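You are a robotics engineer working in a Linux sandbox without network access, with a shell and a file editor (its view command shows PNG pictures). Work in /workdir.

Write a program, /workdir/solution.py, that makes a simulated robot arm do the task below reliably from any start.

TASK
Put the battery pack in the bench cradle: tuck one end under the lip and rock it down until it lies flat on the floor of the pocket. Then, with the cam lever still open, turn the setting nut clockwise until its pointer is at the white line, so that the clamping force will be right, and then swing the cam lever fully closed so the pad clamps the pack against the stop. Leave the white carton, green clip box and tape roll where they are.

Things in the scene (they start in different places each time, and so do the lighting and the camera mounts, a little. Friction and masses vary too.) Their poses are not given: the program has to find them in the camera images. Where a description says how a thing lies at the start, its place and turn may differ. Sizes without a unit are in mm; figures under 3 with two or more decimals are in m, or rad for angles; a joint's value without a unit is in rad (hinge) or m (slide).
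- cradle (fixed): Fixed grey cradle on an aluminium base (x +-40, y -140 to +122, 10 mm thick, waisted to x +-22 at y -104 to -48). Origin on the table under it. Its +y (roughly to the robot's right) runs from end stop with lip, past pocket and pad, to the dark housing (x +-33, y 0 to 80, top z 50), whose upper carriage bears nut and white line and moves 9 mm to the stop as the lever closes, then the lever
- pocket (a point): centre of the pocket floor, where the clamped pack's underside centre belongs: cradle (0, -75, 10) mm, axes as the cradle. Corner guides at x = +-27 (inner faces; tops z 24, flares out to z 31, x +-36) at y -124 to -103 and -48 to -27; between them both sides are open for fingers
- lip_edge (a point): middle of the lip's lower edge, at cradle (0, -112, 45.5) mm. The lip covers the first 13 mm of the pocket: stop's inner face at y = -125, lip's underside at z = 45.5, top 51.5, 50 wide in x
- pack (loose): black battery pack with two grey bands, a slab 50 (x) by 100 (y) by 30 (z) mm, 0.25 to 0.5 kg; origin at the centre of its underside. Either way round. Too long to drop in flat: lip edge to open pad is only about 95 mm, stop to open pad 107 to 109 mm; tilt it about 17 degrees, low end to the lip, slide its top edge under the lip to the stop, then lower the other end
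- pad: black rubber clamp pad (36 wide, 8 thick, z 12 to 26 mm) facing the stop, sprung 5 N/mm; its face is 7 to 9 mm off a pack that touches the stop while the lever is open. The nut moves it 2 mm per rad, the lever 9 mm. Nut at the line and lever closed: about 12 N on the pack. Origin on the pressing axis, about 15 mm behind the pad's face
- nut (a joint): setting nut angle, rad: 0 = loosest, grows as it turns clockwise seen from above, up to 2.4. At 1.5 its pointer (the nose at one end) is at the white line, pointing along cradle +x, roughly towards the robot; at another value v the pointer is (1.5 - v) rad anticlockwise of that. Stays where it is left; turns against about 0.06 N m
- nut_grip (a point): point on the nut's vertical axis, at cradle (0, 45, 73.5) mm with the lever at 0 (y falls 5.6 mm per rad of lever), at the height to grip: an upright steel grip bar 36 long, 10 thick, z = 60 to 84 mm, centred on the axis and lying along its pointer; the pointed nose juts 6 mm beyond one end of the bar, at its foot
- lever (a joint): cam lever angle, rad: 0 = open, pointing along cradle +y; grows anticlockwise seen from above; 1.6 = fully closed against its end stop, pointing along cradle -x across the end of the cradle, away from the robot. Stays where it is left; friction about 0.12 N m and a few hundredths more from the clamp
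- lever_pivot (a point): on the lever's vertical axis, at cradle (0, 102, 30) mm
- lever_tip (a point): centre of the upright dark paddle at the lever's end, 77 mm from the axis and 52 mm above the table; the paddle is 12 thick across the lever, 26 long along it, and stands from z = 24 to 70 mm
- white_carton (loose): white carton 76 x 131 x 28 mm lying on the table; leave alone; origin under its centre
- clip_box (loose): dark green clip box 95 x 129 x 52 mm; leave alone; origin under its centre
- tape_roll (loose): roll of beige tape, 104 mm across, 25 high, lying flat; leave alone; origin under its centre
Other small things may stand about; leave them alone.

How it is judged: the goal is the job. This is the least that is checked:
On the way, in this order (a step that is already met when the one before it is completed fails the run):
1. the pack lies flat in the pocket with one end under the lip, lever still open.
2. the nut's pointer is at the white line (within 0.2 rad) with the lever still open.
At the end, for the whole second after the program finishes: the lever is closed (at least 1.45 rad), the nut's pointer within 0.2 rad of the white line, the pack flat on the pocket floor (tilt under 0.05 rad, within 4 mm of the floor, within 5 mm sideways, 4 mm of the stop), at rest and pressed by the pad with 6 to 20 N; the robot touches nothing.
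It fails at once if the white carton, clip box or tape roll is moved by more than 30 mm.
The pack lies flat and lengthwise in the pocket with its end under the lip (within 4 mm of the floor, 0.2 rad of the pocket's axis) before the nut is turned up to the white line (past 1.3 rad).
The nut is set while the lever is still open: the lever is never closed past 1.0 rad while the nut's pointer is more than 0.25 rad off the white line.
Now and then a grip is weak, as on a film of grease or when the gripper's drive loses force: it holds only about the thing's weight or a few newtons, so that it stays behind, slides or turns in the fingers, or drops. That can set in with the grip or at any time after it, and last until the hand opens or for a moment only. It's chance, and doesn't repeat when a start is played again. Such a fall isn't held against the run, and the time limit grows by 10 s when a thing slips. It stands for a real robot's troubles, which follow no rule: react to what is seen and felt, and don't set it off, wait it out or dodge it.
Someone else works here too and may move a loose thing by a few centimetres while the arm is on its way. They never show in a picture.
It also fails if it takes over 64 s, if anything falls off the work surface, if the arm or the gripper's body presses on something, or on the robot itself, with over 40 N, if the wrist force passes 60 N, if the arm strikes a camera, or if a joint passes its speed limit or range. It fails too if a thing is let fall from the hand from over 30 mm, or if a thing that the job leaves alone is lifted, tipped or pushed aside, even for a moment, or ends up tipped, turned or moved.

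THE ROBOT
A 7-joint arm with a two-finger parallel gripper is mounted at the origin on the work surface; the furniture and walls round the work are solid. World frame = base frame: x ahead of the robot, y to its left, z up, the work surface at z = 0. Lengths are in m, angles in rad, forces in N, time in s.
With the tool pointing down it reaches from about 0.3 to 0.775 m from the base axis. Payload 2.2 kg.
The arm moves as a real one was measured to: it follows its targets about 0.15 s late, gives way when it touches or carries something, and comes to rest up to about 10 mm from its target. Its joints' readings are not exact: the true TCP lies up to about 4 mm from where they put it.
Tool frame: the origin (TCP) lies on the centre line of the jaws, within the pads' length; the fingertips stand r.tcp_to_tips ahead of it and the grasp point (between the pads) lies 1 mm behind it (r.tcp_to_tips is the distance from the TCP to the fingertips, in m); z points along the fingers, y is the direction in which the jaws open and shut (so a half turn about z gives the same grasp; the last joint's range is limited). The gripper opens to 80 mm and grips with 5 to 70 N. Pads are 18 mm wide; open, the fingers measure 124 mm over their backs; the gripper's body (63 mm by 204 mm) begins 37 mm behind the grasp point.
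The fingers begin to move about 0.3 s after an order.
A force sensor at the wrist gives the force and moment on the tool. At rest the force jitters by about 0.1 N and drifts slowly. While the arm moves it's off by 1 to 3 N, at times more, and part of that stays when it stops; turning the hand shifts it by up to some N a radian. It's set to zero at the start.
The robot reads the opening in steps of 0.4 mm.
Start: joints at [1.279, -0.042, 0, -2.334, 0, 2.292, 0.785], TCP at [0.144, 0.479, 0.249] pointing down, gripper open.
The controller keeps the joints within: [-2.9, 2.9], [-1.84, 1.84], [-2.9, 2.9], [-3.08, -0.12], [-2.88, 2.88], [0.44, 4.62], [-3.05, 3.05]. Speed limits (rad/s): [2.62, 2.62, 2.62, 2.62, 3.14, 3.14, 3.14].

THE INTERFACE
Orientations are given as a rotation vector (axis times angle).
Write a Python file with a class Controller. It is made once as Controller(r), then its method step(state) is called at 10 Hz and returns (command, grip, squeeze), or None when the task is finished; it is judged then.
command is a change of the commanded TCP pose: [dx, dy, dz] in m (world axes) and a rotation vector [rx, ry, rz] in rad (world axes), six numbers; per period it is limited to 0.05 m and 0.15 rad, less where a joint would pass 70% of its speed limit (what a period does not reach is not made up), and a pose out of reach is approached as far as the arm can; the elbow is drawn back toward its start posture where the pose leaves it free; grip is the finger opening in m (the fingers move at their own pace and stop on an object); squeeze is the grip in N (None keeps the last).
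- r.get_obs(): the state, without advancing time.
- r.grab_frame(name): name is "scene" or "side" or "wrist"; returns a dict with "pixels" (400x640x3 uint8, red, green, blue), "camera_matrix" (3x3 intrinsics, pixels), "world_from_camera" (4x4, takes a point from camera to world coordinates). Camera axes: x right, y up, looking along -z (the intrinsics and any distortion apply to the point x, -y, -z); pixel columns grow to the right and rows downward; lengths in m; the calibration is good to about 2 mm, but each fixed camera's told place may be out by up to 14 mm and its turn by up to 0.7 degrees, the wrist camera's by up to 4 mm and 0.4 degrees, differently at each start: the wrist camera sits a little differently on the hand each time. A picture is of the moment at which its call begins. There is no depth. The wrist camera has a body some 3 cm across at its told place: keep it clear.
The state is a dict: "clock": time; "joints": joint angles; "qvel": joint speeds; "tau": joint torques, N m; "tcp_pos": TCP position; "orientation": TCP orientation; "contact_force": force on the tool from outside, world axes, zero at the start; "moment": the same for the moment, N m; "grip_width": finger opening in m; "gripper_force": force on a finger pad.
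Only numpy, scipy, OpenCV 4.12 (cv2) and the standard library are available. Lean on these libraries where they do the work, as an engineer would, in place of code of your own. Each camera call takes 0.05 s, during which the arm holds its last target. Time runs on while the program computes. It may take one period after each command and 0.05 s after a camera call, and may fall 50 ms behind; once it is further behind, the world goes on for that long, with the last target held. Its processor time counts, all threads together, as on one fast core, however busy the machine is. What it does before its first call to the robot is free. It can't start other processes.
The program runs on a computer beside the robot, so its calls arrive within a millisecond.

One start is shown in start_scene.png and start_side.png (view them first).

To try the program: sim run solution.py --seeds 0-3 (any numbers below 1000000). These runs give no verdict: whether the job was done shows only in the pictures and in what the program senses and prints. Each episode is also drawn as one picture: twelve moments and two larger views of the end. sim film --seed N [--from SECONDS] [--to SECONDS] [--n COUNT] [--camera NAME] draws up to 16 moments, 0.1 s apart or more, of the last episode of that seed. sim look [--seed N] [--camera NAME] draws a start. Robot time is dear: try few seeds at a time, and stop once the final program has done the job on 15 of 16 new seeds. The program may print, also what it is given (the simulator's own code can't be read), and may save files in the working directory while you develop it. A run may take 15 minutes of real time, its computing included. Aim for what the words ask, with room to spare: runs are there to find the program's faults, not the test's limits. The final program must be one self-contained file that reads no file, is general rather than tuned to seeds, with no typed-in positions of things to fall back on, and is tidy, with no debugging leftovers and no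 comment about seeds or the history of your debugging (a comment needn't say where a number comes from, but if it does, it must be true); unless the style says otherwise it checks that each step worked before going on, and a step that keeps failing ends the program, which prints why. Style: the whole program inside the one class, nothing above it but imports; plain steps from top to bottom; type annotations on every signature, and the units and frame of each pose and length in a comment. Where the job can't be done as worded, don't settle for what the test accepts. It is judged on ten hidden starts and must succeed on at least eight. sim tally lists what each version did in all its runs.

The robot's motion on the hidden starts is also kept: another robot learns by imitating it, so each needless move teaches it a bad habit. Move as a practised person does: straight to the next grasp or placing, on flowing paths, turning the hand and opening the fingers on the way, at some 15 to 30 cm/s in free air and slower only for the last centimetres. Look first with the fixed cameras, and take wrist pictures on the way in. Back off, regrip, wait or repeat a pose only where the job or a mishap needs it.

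View /workdir/start_scene.png

View /workdir/start_side.png

```bash
cd /workdir; ls -la; sim --help; sim run --help; sim look --help; sim film --help; nproc; python3 -c "import cv2, scipy, numpy; print(cv2.__version__, scipy.__version__, numpy.__version__)"; python3 -c "import matplotlib"
```

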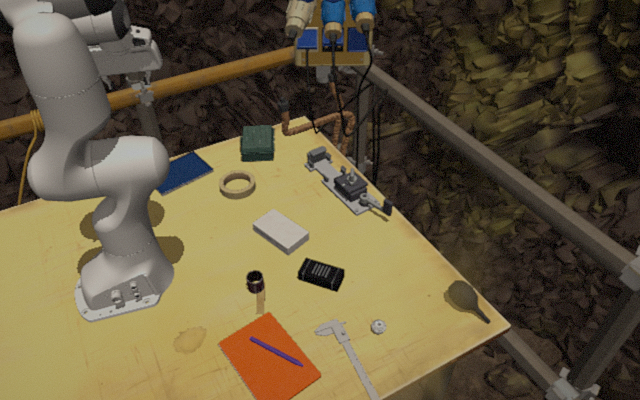

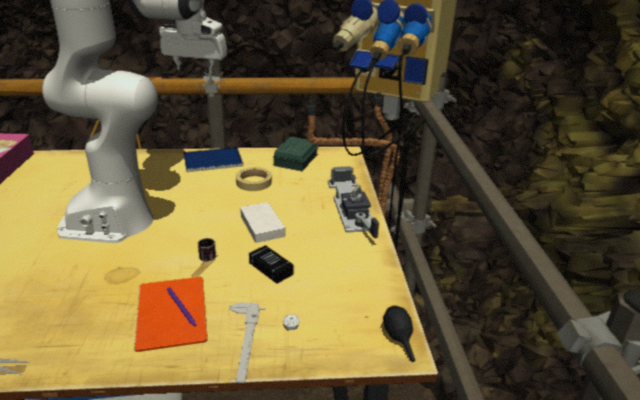

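```text
total 880
drwxr-xr-x  3 agent agent   4096 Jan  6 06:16 .
drwxr-xr-x 23 root  root    4096 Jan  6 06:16 ..
drwxr-xr-x  2 agent agent   4096 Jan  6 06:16 pics
-rw-r--r--  1 agent agent 473972 Jan  1  1970 start_scene.png
-rw-r--r--  1 agent agent 412007 Jan  1  1970 start_side.png
usage: sim [-h] {run,look,film,tally} ...

positional arguments:
  {run,look,film,tally}

options:
  -h, --help            show this help message and exit
usage: sim run [-h] [--seeds SEEDS] [--film] program

positional arguments:
  program

options:
  -h, --help     show this help message and exit
  --seeds SEEDS
  --film
usage: sim look [-h] [--seed SEED] [--camera CAMERA]

options:
  -h, --help       show this help message and exit
  --seed SEED
  --camera CAMERA
usage: sim film [-h] [--seed SEED] [--from START] [--to STOP] [--n N]
                [--camera CAMERA]

options:
  -h, --help       show this help message and exit
  --seed SEED
  --from START
  --to STOP
  --n N
  --camera CAMERA
4
4.12.0 1.16.1 2.3.5
Traceback (most recent call last):
  File "<string>", line 1, in <module>
    import matplotlib
ModuleNotFoundError: No module named 'matplotlib'
```

```bash
cd /workdir; mkdir -p data; cat > probe0.py <<'E'
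import numpy as np, pickle, os, glob
class Controller:
    def __init__(self, r):
        self.r=r
        print([a for a in dir(r) if not a.startswith('_')], r.tcp_to_tips)
    def step(self, s):
        d={n:self.r.grab_frame(n) for n in ('scene','side','wrist')}
        d['s']=s
        np.set_printoptions(precision=4,suppress=True)
        k=len(glob.glob('data/start*.pkl'))
        if k==0:
            print(s)
            for n in ('scene','side','wrist'): print(n,{a:b for a,b in d[n].items() if a!='pixels'})
        pickle.dump(d,open(f'data/start{k}.pkl','wb'))
        return None
E
time sim run probe0.py --seeds 0-7; ls data pics
```

```text
seed 0: ran (1.45 s)
  peaks (forces smoothed over 0.04 s; joint_speed as a share of its limit): {'wrist_N': 0.04, 'joint_speed': 0.0}
  printed:
    ['Unreachable', 'get_obs', 'grab_frame', 'tcp_to_tips'] 0.008
seed 1: ran (1.45 s)
  peaks (forces smoothed over 0.04 s; joint_speed as a share of its limit): {'wrist_N': 0.04, 'joint_speed': 0.0}
  printed:
    ['Unreachable', 'get_obs', 'grab_frame', 'tcp_to_tips'] 0.008
seed 2: ran (1.45 s)
  peaks (forces smoothed over 0.04 s; joint_speed as a share of its limit): {'wrist_N': 0.04, 'joint_speed': 0.0}
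  printed:
    ['Unreachable', 'get_obs', 'grab_frame', 'tcp_to_tips'] 0.008
seed 3: ran (1.45 s)
  peaks (forces smoothed over 0.04 s; joint_speed as a share of its limit): {'wrist_N': 0.04, 'joint_speed': 0.0}
  printed:
    ['Unreachable', 'get_obs', 'grab_frame', 'tcp_to_tips'] 0.008
    {'clock': 0.0, 'joints': array([ 1.2789, -0.0427,  0.0001, -2.3374,  0.    ,  2.2922,  0.7854]), 'qvel': array([ 0.0003,  0.0022, -0.0007, -0.0014,  0.0003, -0.0017, -0.0002]), 'tau': array([  0.001 , -26.9931,  -0.0401,  21.363 ,   0.4741,   2.4681,
             0.0416]), 'tcp_pos': array([0.1435, 0.4777, 0.2483]), 'orientation': array([ 2.5196,  1.874 , -0.0031]), 'contact_force': array([0., 0., 0.]), 'moment': array([-0.0016, -0.0022, -0.0034]), 'gripper_force': 0.0, 'grip_width': 0.080514}
    scene {'camera_matrix': array([[492.8807,   0.    , 309.9555],
           [  0.    , 492.8807, 197.7983],
           [  0.    ,   0.    ,   1.    ]]), 'world_from_camera': array([[ 0.888 ,  0.2859, -0.3601,  0.002 ],
           [-0.4592,  0.5909, -0.6633, -0.8376],
           [ 0.0232,  0.7544,  0.656 ,  0.8938],
           [ 0.    ,  0.    ,  0.    ,  1.    ]])}
    side {'camera_matrix': array([[535.1039,   0.    , 310.173 ],
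           [  0.    , 535.1039, 195.5234],
           [  0.    ,   0.    ,   1.    ]]), 'world_from_camera': array([[ 0.9959,  0.02  , -0.0887,  0.3532],
           [-0.0867,  0.5053, -0.8586, -1.1659],
           [ 0.0276,  0.8627,  0.505 ,  0.7283],
           [ 0.    ,  0.    ,  0.    ,  1.    ]])}
    wrist {'camera_matrix': array([[359.7447,   0.    , 324.7932],
           [  0.    , 359.7447, 201.5599],
           [  0.    ,   0.    ,   1.    ]]), 'world_from_camera': array([[ 0.9575,  0.2667,  0.1101,  0.1874],
           [-0.2885,  0.8865,  0.3618,  0.5509],
           [-0.0011, -0.3782,  0.9257,  0.3322],
           [ 0.    ,  0.    ,  0.    ,  1.    ]])}
seed 4: ran (1.45 s)
  peaks (forces smoothed over 0.04 s; joint_speed as a share of its limit): {'wrist_N': 0.04, 'joint_speed': 0.0}
  printed:
    ['Unreachable', 'get_obs', 'grab_frame', 'tcp_to_tips'] 0.008
seed 5: ran (1.45 s)
  peaks (forces smoothed over 0.04 s; joint_speed as a share of its limit): {'wrist_N': 0.04, 'joint_speed': 0.0}
  printed:
    ['Unreachable', 'get_obs', 'grab_frame', 'tcp_to_tips'] 0.008
seed 6: ran (1.45 s)
  peaks (forces smoothed over 0.04 s; joint_speed as a share of its limit): {'wrist_N': 0.04, 'joint_speed': 0.0}
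  printed:
    ['Unreachable', 'get_obs', 'grab_frame', 'tcp_to_tips'] 0.008
seed 7: ran (1.45 s)
  peaks (forces smoothed over 0.04 s; joint_speed as a share of its limit): {'wrist_N': 0.04, 'joint_speed': 0.0}
  printed:
    ['Unreachable', 'get_obs', 'grab_frame', 'tcp_to_tips'] 0.008
8 run
data:
start0.pkl
start1.pkl
start2.pkl
start3.pkl
start4.pkl
start5.pkl
start6.pkl
start7.pkl

pics:

real	0m43.353s
user	0m0.065s
sys	0m0.026s
```

```bash
cd /workdir; cat > v.py <<'E'
import pickle,cv2,numpy as np
D=[pickle.load(open(f'data/start{k}.pkl','rb')) for k in range(8)]
np.set_printoptions(precision=3,suppress=True)
for n in ('scene','side','wrist'):
    ims=[d[n]['pixels'][:,:,::-1] for d in D]
    cv2.imwrite(f'pics/m_{n}.png',np.vstack([np.hstack(ims[i:i+2]) for i in range(0,8,2)]))
    for d in D: print(n,d[n]['camera_matrix'][[0,0,1],[0,2,2]],d[n]['world_from_camera'][:3,3],d[n]['world_from_camera'][:3,2], d[n].keys())
E
python3 v.py; ls pics /workdir
```

View /workdir/pics/m_scene.png

View /workdir/pics/m_side.png

View /workdir/pics/m_wrist.png

```text
scene [492.881 309.956 197.798] [ 0.002 -0.838  0.894] [-0.36  -0.663  0.656] dict_keys(['pixels', 'camera_matrix', 'world_from_camera'])
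scene [492.881 309.956 197.798] [-0.01  -0.851  0.889] [-0.368 -0.658  0.657] dict_keys(['pixels', 'camera_matrix', 'world_from_camera'])
scene [492.881 309.956 197.798] [ 0.017 -0.836  0.883] [-0.374 -0.66   0.652] dict_keys(['pixels', 'camera_matrix', 'world_from_camera'])
scene [492.881 309.956 197.798] [-0.003 -0.857  0.888] [-0.361 -0.663  0.655] dict_keys(['pixels', 'camera_matrix', 'world_from_camera'])
scene [492.881 309.956 197.798] [ 0.008 -0.824  0.886] [-0.381 -0.659  0.649] dict_keys(['pixels', 'camera_matrix', 'world_from_camera'])
scene [492.881 309.956 197.798] [ 0.017 -0.823  0.912] [-0.365 -0.655  0.661] dict_keys(['pixels', 'camera_matrix', 'world_from_camera'])
scene [492.881 309.956 197.798] [ 0.008 -0.829  0.912] [-0.36  -0.641  0.677] dict_keys(['pixels', 'camera_matrix', 'world_from_camera'])
scene [492.881 309.956 197.798] [-0.019 -0.844  0.88 ] [-0.394 -0.658  0.642] dict_keys(['pixels', 'camera_matrix', 'world_from_camera'])
side [535.104 310.173 195.523] [ 0.353 -1.166  0.728] [-0.089 -0.859  0.505] dict_keys(['pixels', 'camera_matrix', 'world_from_camera'])
side [535.104 310.173 195.523] [ 0.379 -1.167  0.73 ] [-0.073 -0.874  0.481] dict_keys(['pixels', 'camera_matrix', 'world_from_camera'])
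side [535.104 310.173 195.523] [ 0.372 -1.167  0.734] [-0.064 -0.853  0.518] dict_keys(['pixels', 'camera_matrix', 'world_from_camera'])
side [535.104 310.173 195.523] [ 0.354 -1.171  0.71 ] [-0.072 -0.871  0.486] dict_keys(['pixels', 'camera_matrix', 'world_from_camera'])
side [535.104 310.173 195.523] [ 0.378 -1.178  0.724] [-0.05  -0.874  0.483] dict_keys(['pixels', 'camera_matrix', 'world_from_camera'])
side [535.104 310.173 195.523] [ 0.353 -1.169  0.74 ] [-0.083 -0.864  0.496] dict_keys(['pixels', 'camera_matrix', 'world_from_camera'])
side [535.104 310.173 195.523] [ 0.36  -1.168  0.735] [-0.079 -0.864  0.498] dict_keys(['pixels', 'camera_matrix', 'world_from_camera'])
side [535.104 310.173 195.523] [ 0.354 -1.186  0.709] [-0.07  -0.877  0.475] dict_keys(['pixels', 'camera_matrix', 'world_from_camera'])
wrist [359.745 324.793 201.56 ] [0.187 0.551 0.332] [0.11  0.362 0.926] dict_keys(['pixels', 'camera_matrix', 'world_from_camera'])
wrist [359.745 324.793 201.56 ] [0.187 0.551 0.332] [0.11  0.362 0.926] dict_keys(['pixels', 'camera_matrix', 'world_from_camera'])
wrist [359.745 324.793 201.56 ] [0.187 0.551 0.332] [0.11  0.362 0.926] dict_keys(['pixels', 'camera_matrix', 'world_from_camera'])
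wrist [359.745 324.793 201.56 ] [0.187 0.551 0.332] [0.11  0.362 0.926] dict_keys(['pixels', 'camera_matrix', 'world_from_camera'])
wrist [359.745 324.793 201.56 ] [0.187 0.551 0.332] [0.11  0.362 0.926] dict_keys(['pixels', 'camera_matrix', 'world_from_camera'])
wrist [359.745 324.793 201.56 ] [0.187 0.551 0.332] [0.11  0.362 0.926] dict_keys(['pixels', 'camera_matrix', 'world_from_camera'])
wrist [359.745 324.793 201.56 ] [0.187 0.551 0.332] [0.11  0.362 0.926] dict_keys(['pixels', 'camera_matrix', 'world_from_camera'])
wrist [359.745 324.793 201.56 ] [0.187 0.551 0.332] [0.11  0.362 0.926] dict_keys(['pixels', 'camera_matrix', 'world_from_camera'])
/workdir:
data
pics
probe0.py
start_scene.png
start_side.png
v.py

pics:
m_scene.png
m_side.png
m_wrist.png
```

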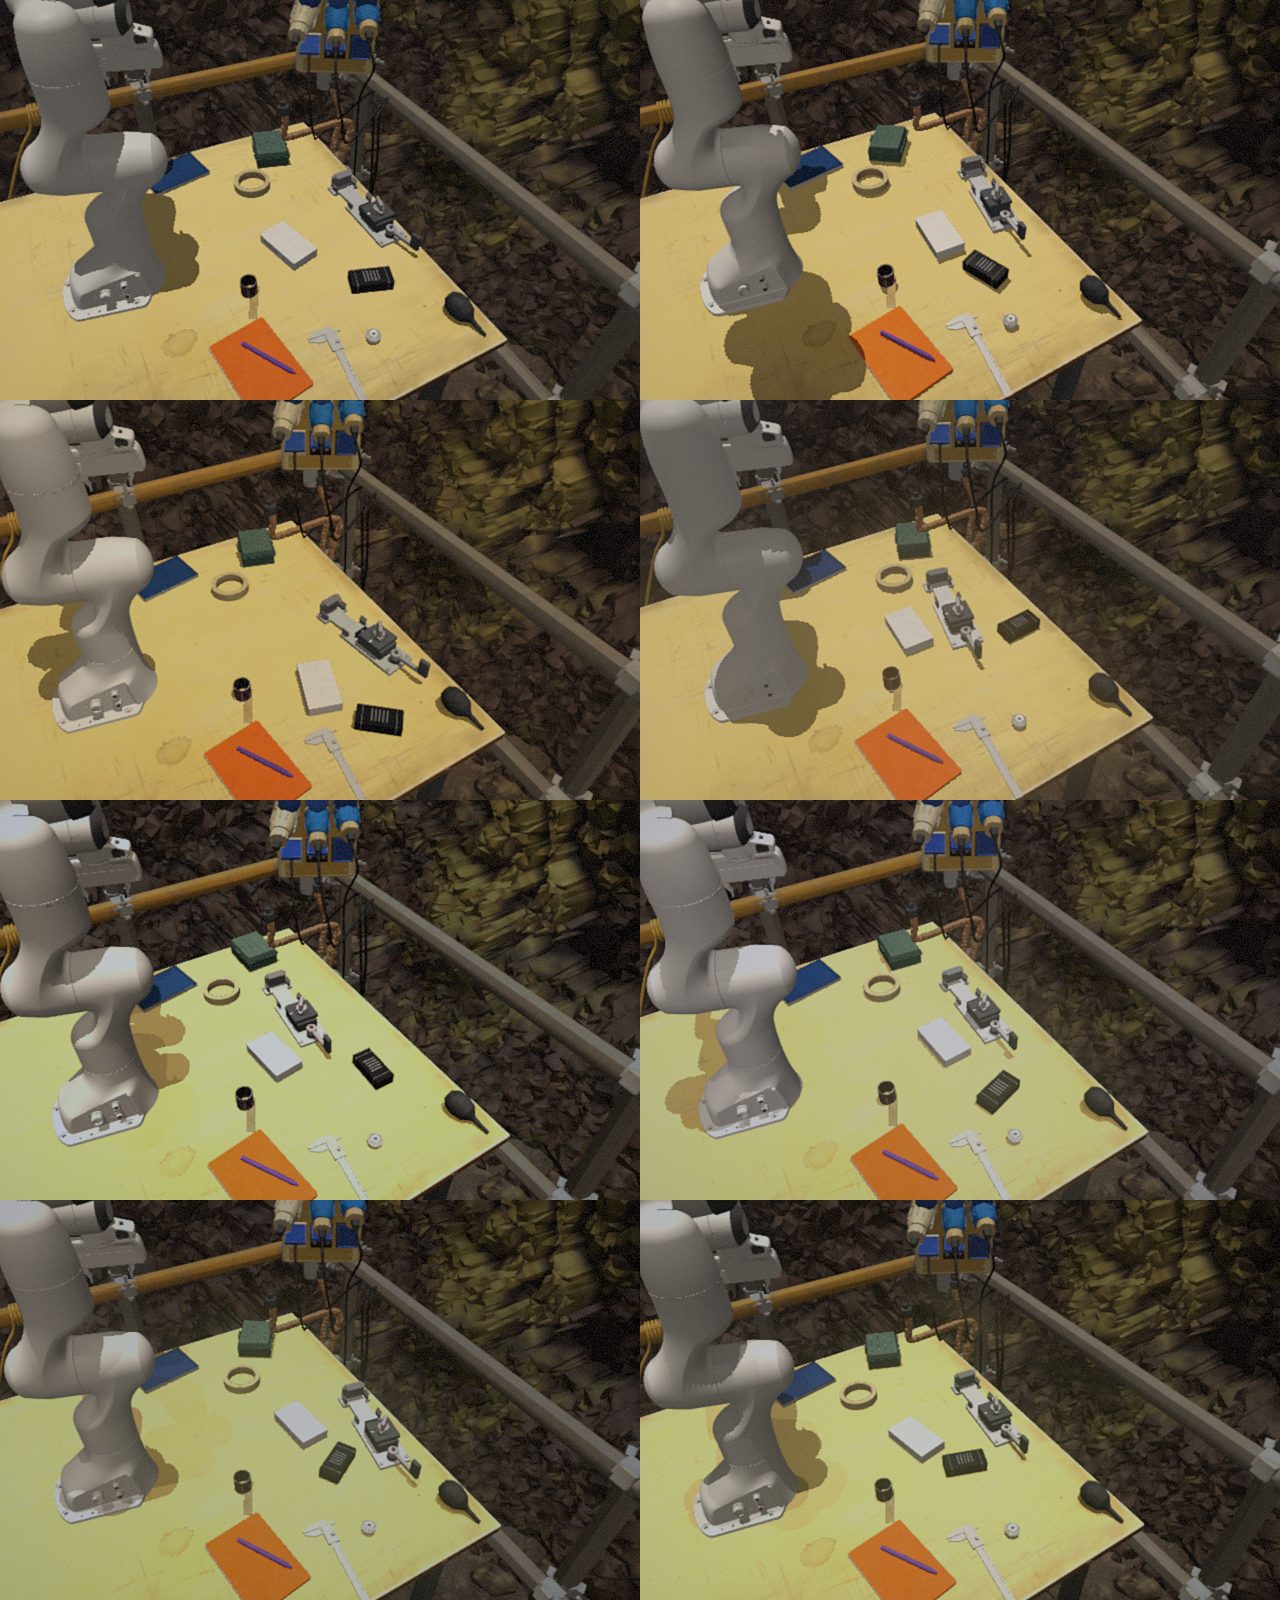

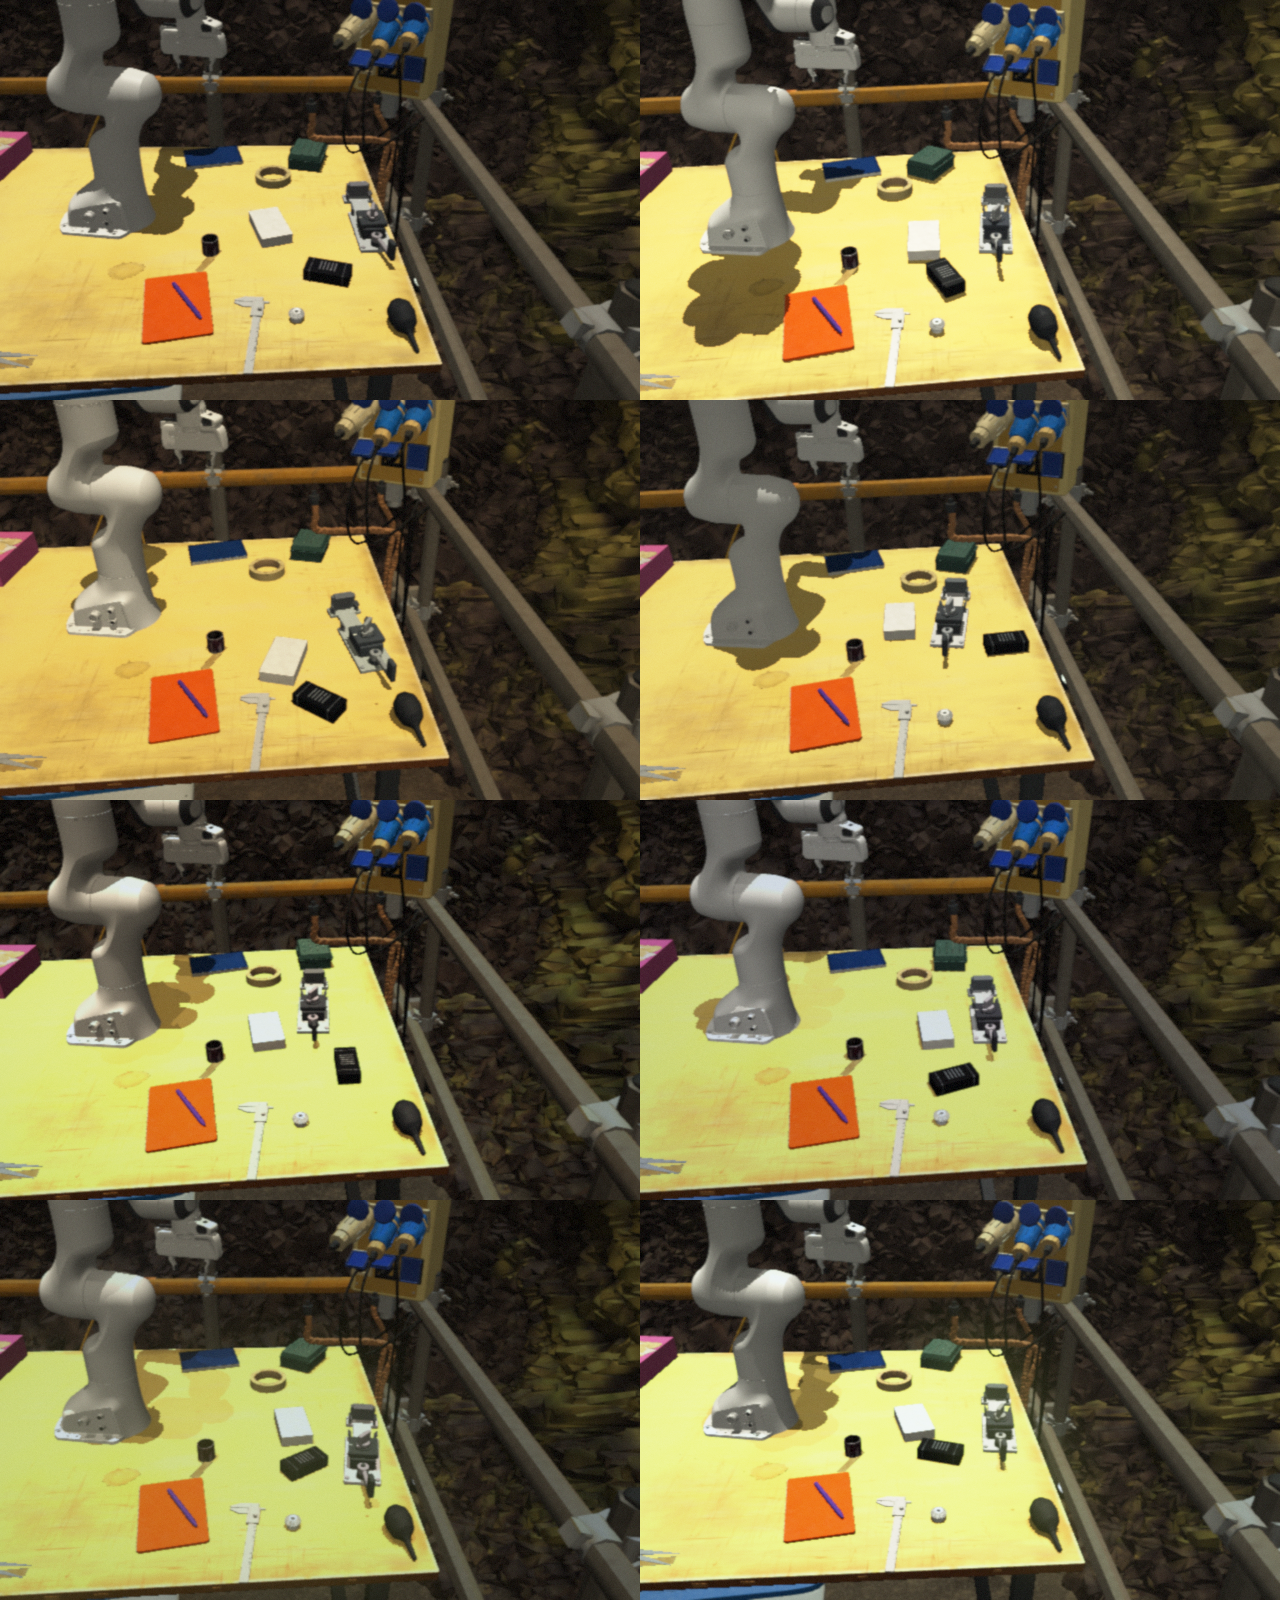

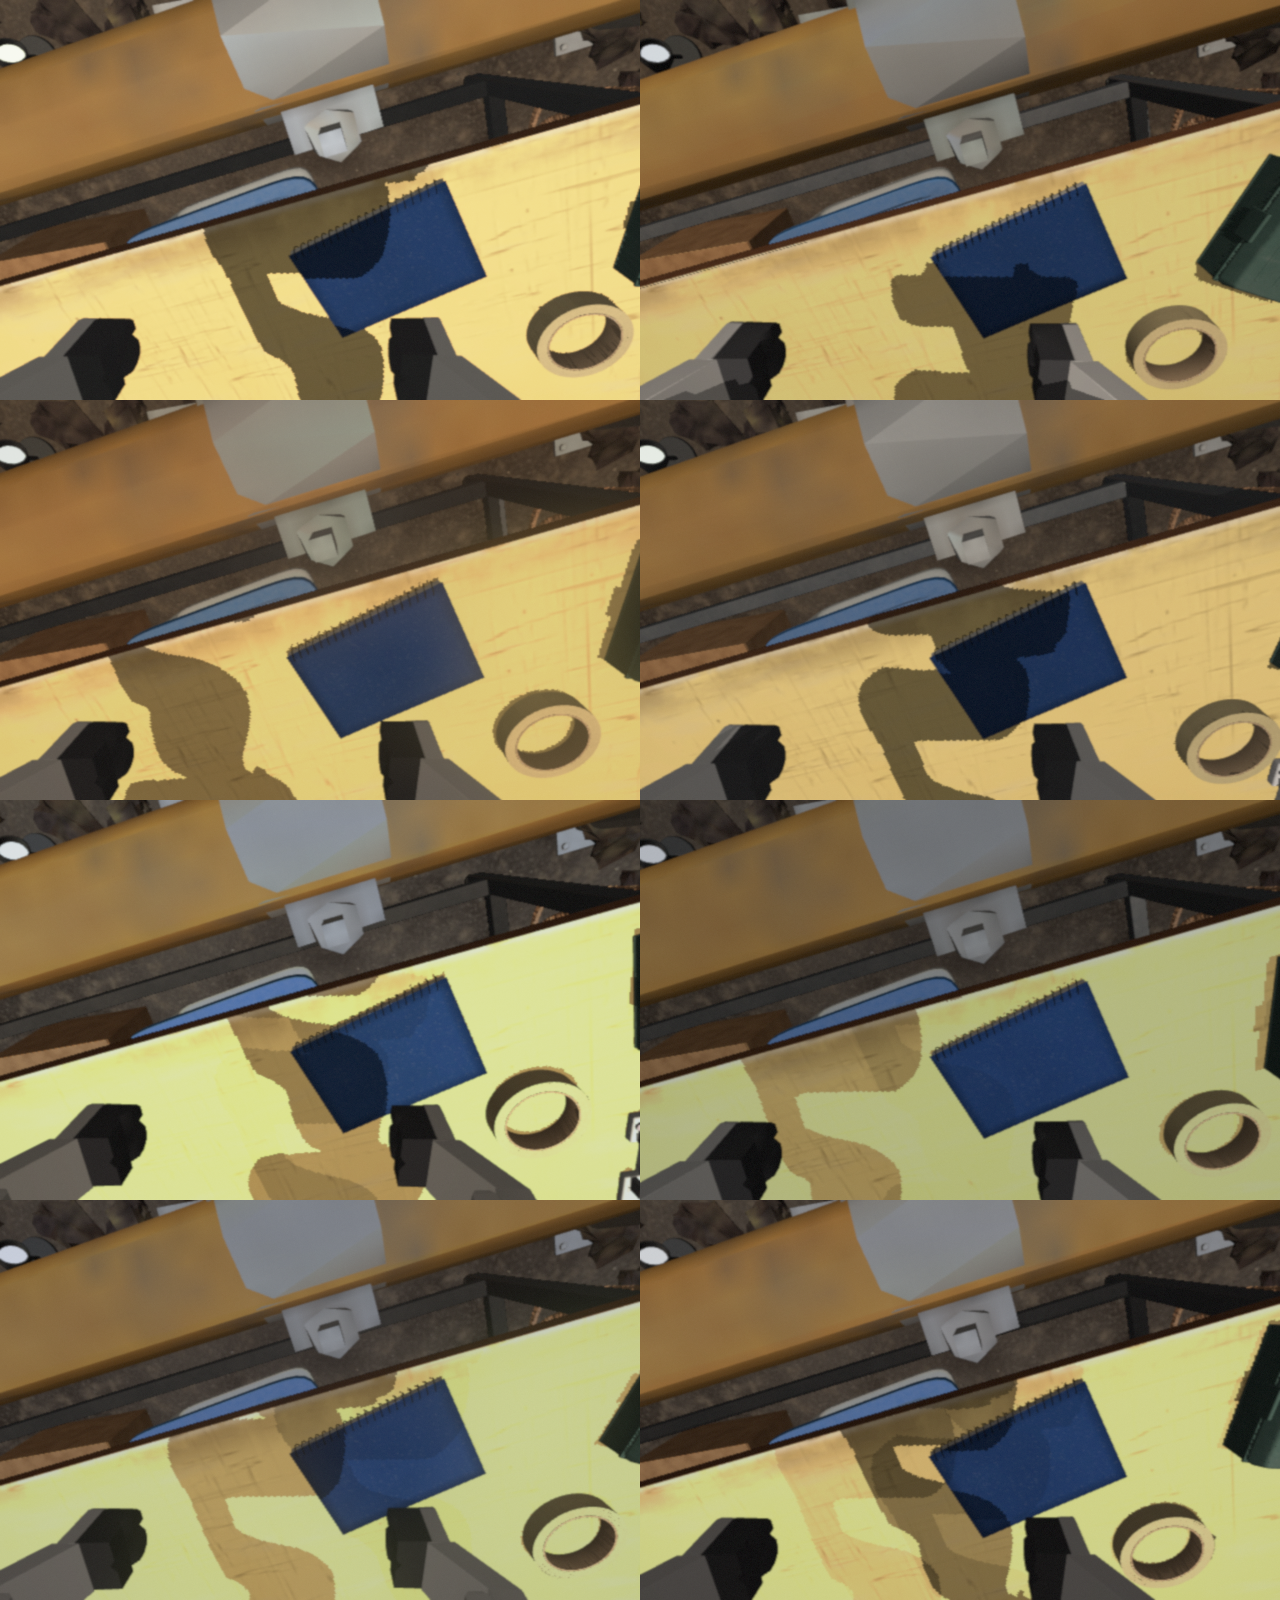

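```bash
cd /workdir; cat > v.py <<'E'
import pickle,cv2,numpy as np
from scipy.spatial.transform import Rotation as R
D=[pickle.load(open(f'data/start{k}.pkl','rb')) for k in range(8)]
np.set_printoptions(precision=4,suppress=True)
s=D[0]['s'];T=np.eye(4);T[:3,:3]=R.from_rotvec(s['orientation']).as_matrix();T[:3,3]=s['tcp_pos']
print(T);print(np.linalg.inv(T)@D[0]['wrist']['world_from_camera'])
def top(f,z=0.02):
    x,y=np.meshgrid(np.arange(0.2,0.85,.0015),np.arange(.5,-.5,-.0015))
    P=np.stack([x,y,x*0+z],-1);W=f['world_from_camera'];c=(P-W[:3,3])@W[:3,:3]*[1,-1,-1];u=c@f['camera_matrix'].T
    return cv2.remap(f['pixels'][:,:,::-1].copy(),(u[...,0]/u[...,2]).astype('f'),(u[...,1]/u[...,2]).astype('f'),cv2.INTER_CUBIC)
cv2.imwrite('pics/top.png',np.vstack([np.hstack([top(d[n]) for d in D[:4]]) for n in ('scene','side')]))
E
python3 v.py
```

View /workdir/pics/top.png

```text
[[ 0.2877  0.9577 -0.0007  0.1435]
 [ 0.9577 -0.2877 -0.0024  0.4777]
 [-0.0025 -0.     -1.      0.2483]
 [ 0.      0.      0.      1.    ]]
[[-0.0008  0.9267  0.3759  0.0825]
 [ 1.      0.0003  0.0013  0.021 ]
 [ 0.0011  0.3759 -0.9267 -0.0841]
 [ 0.      0.      0.      1.    ]]
```

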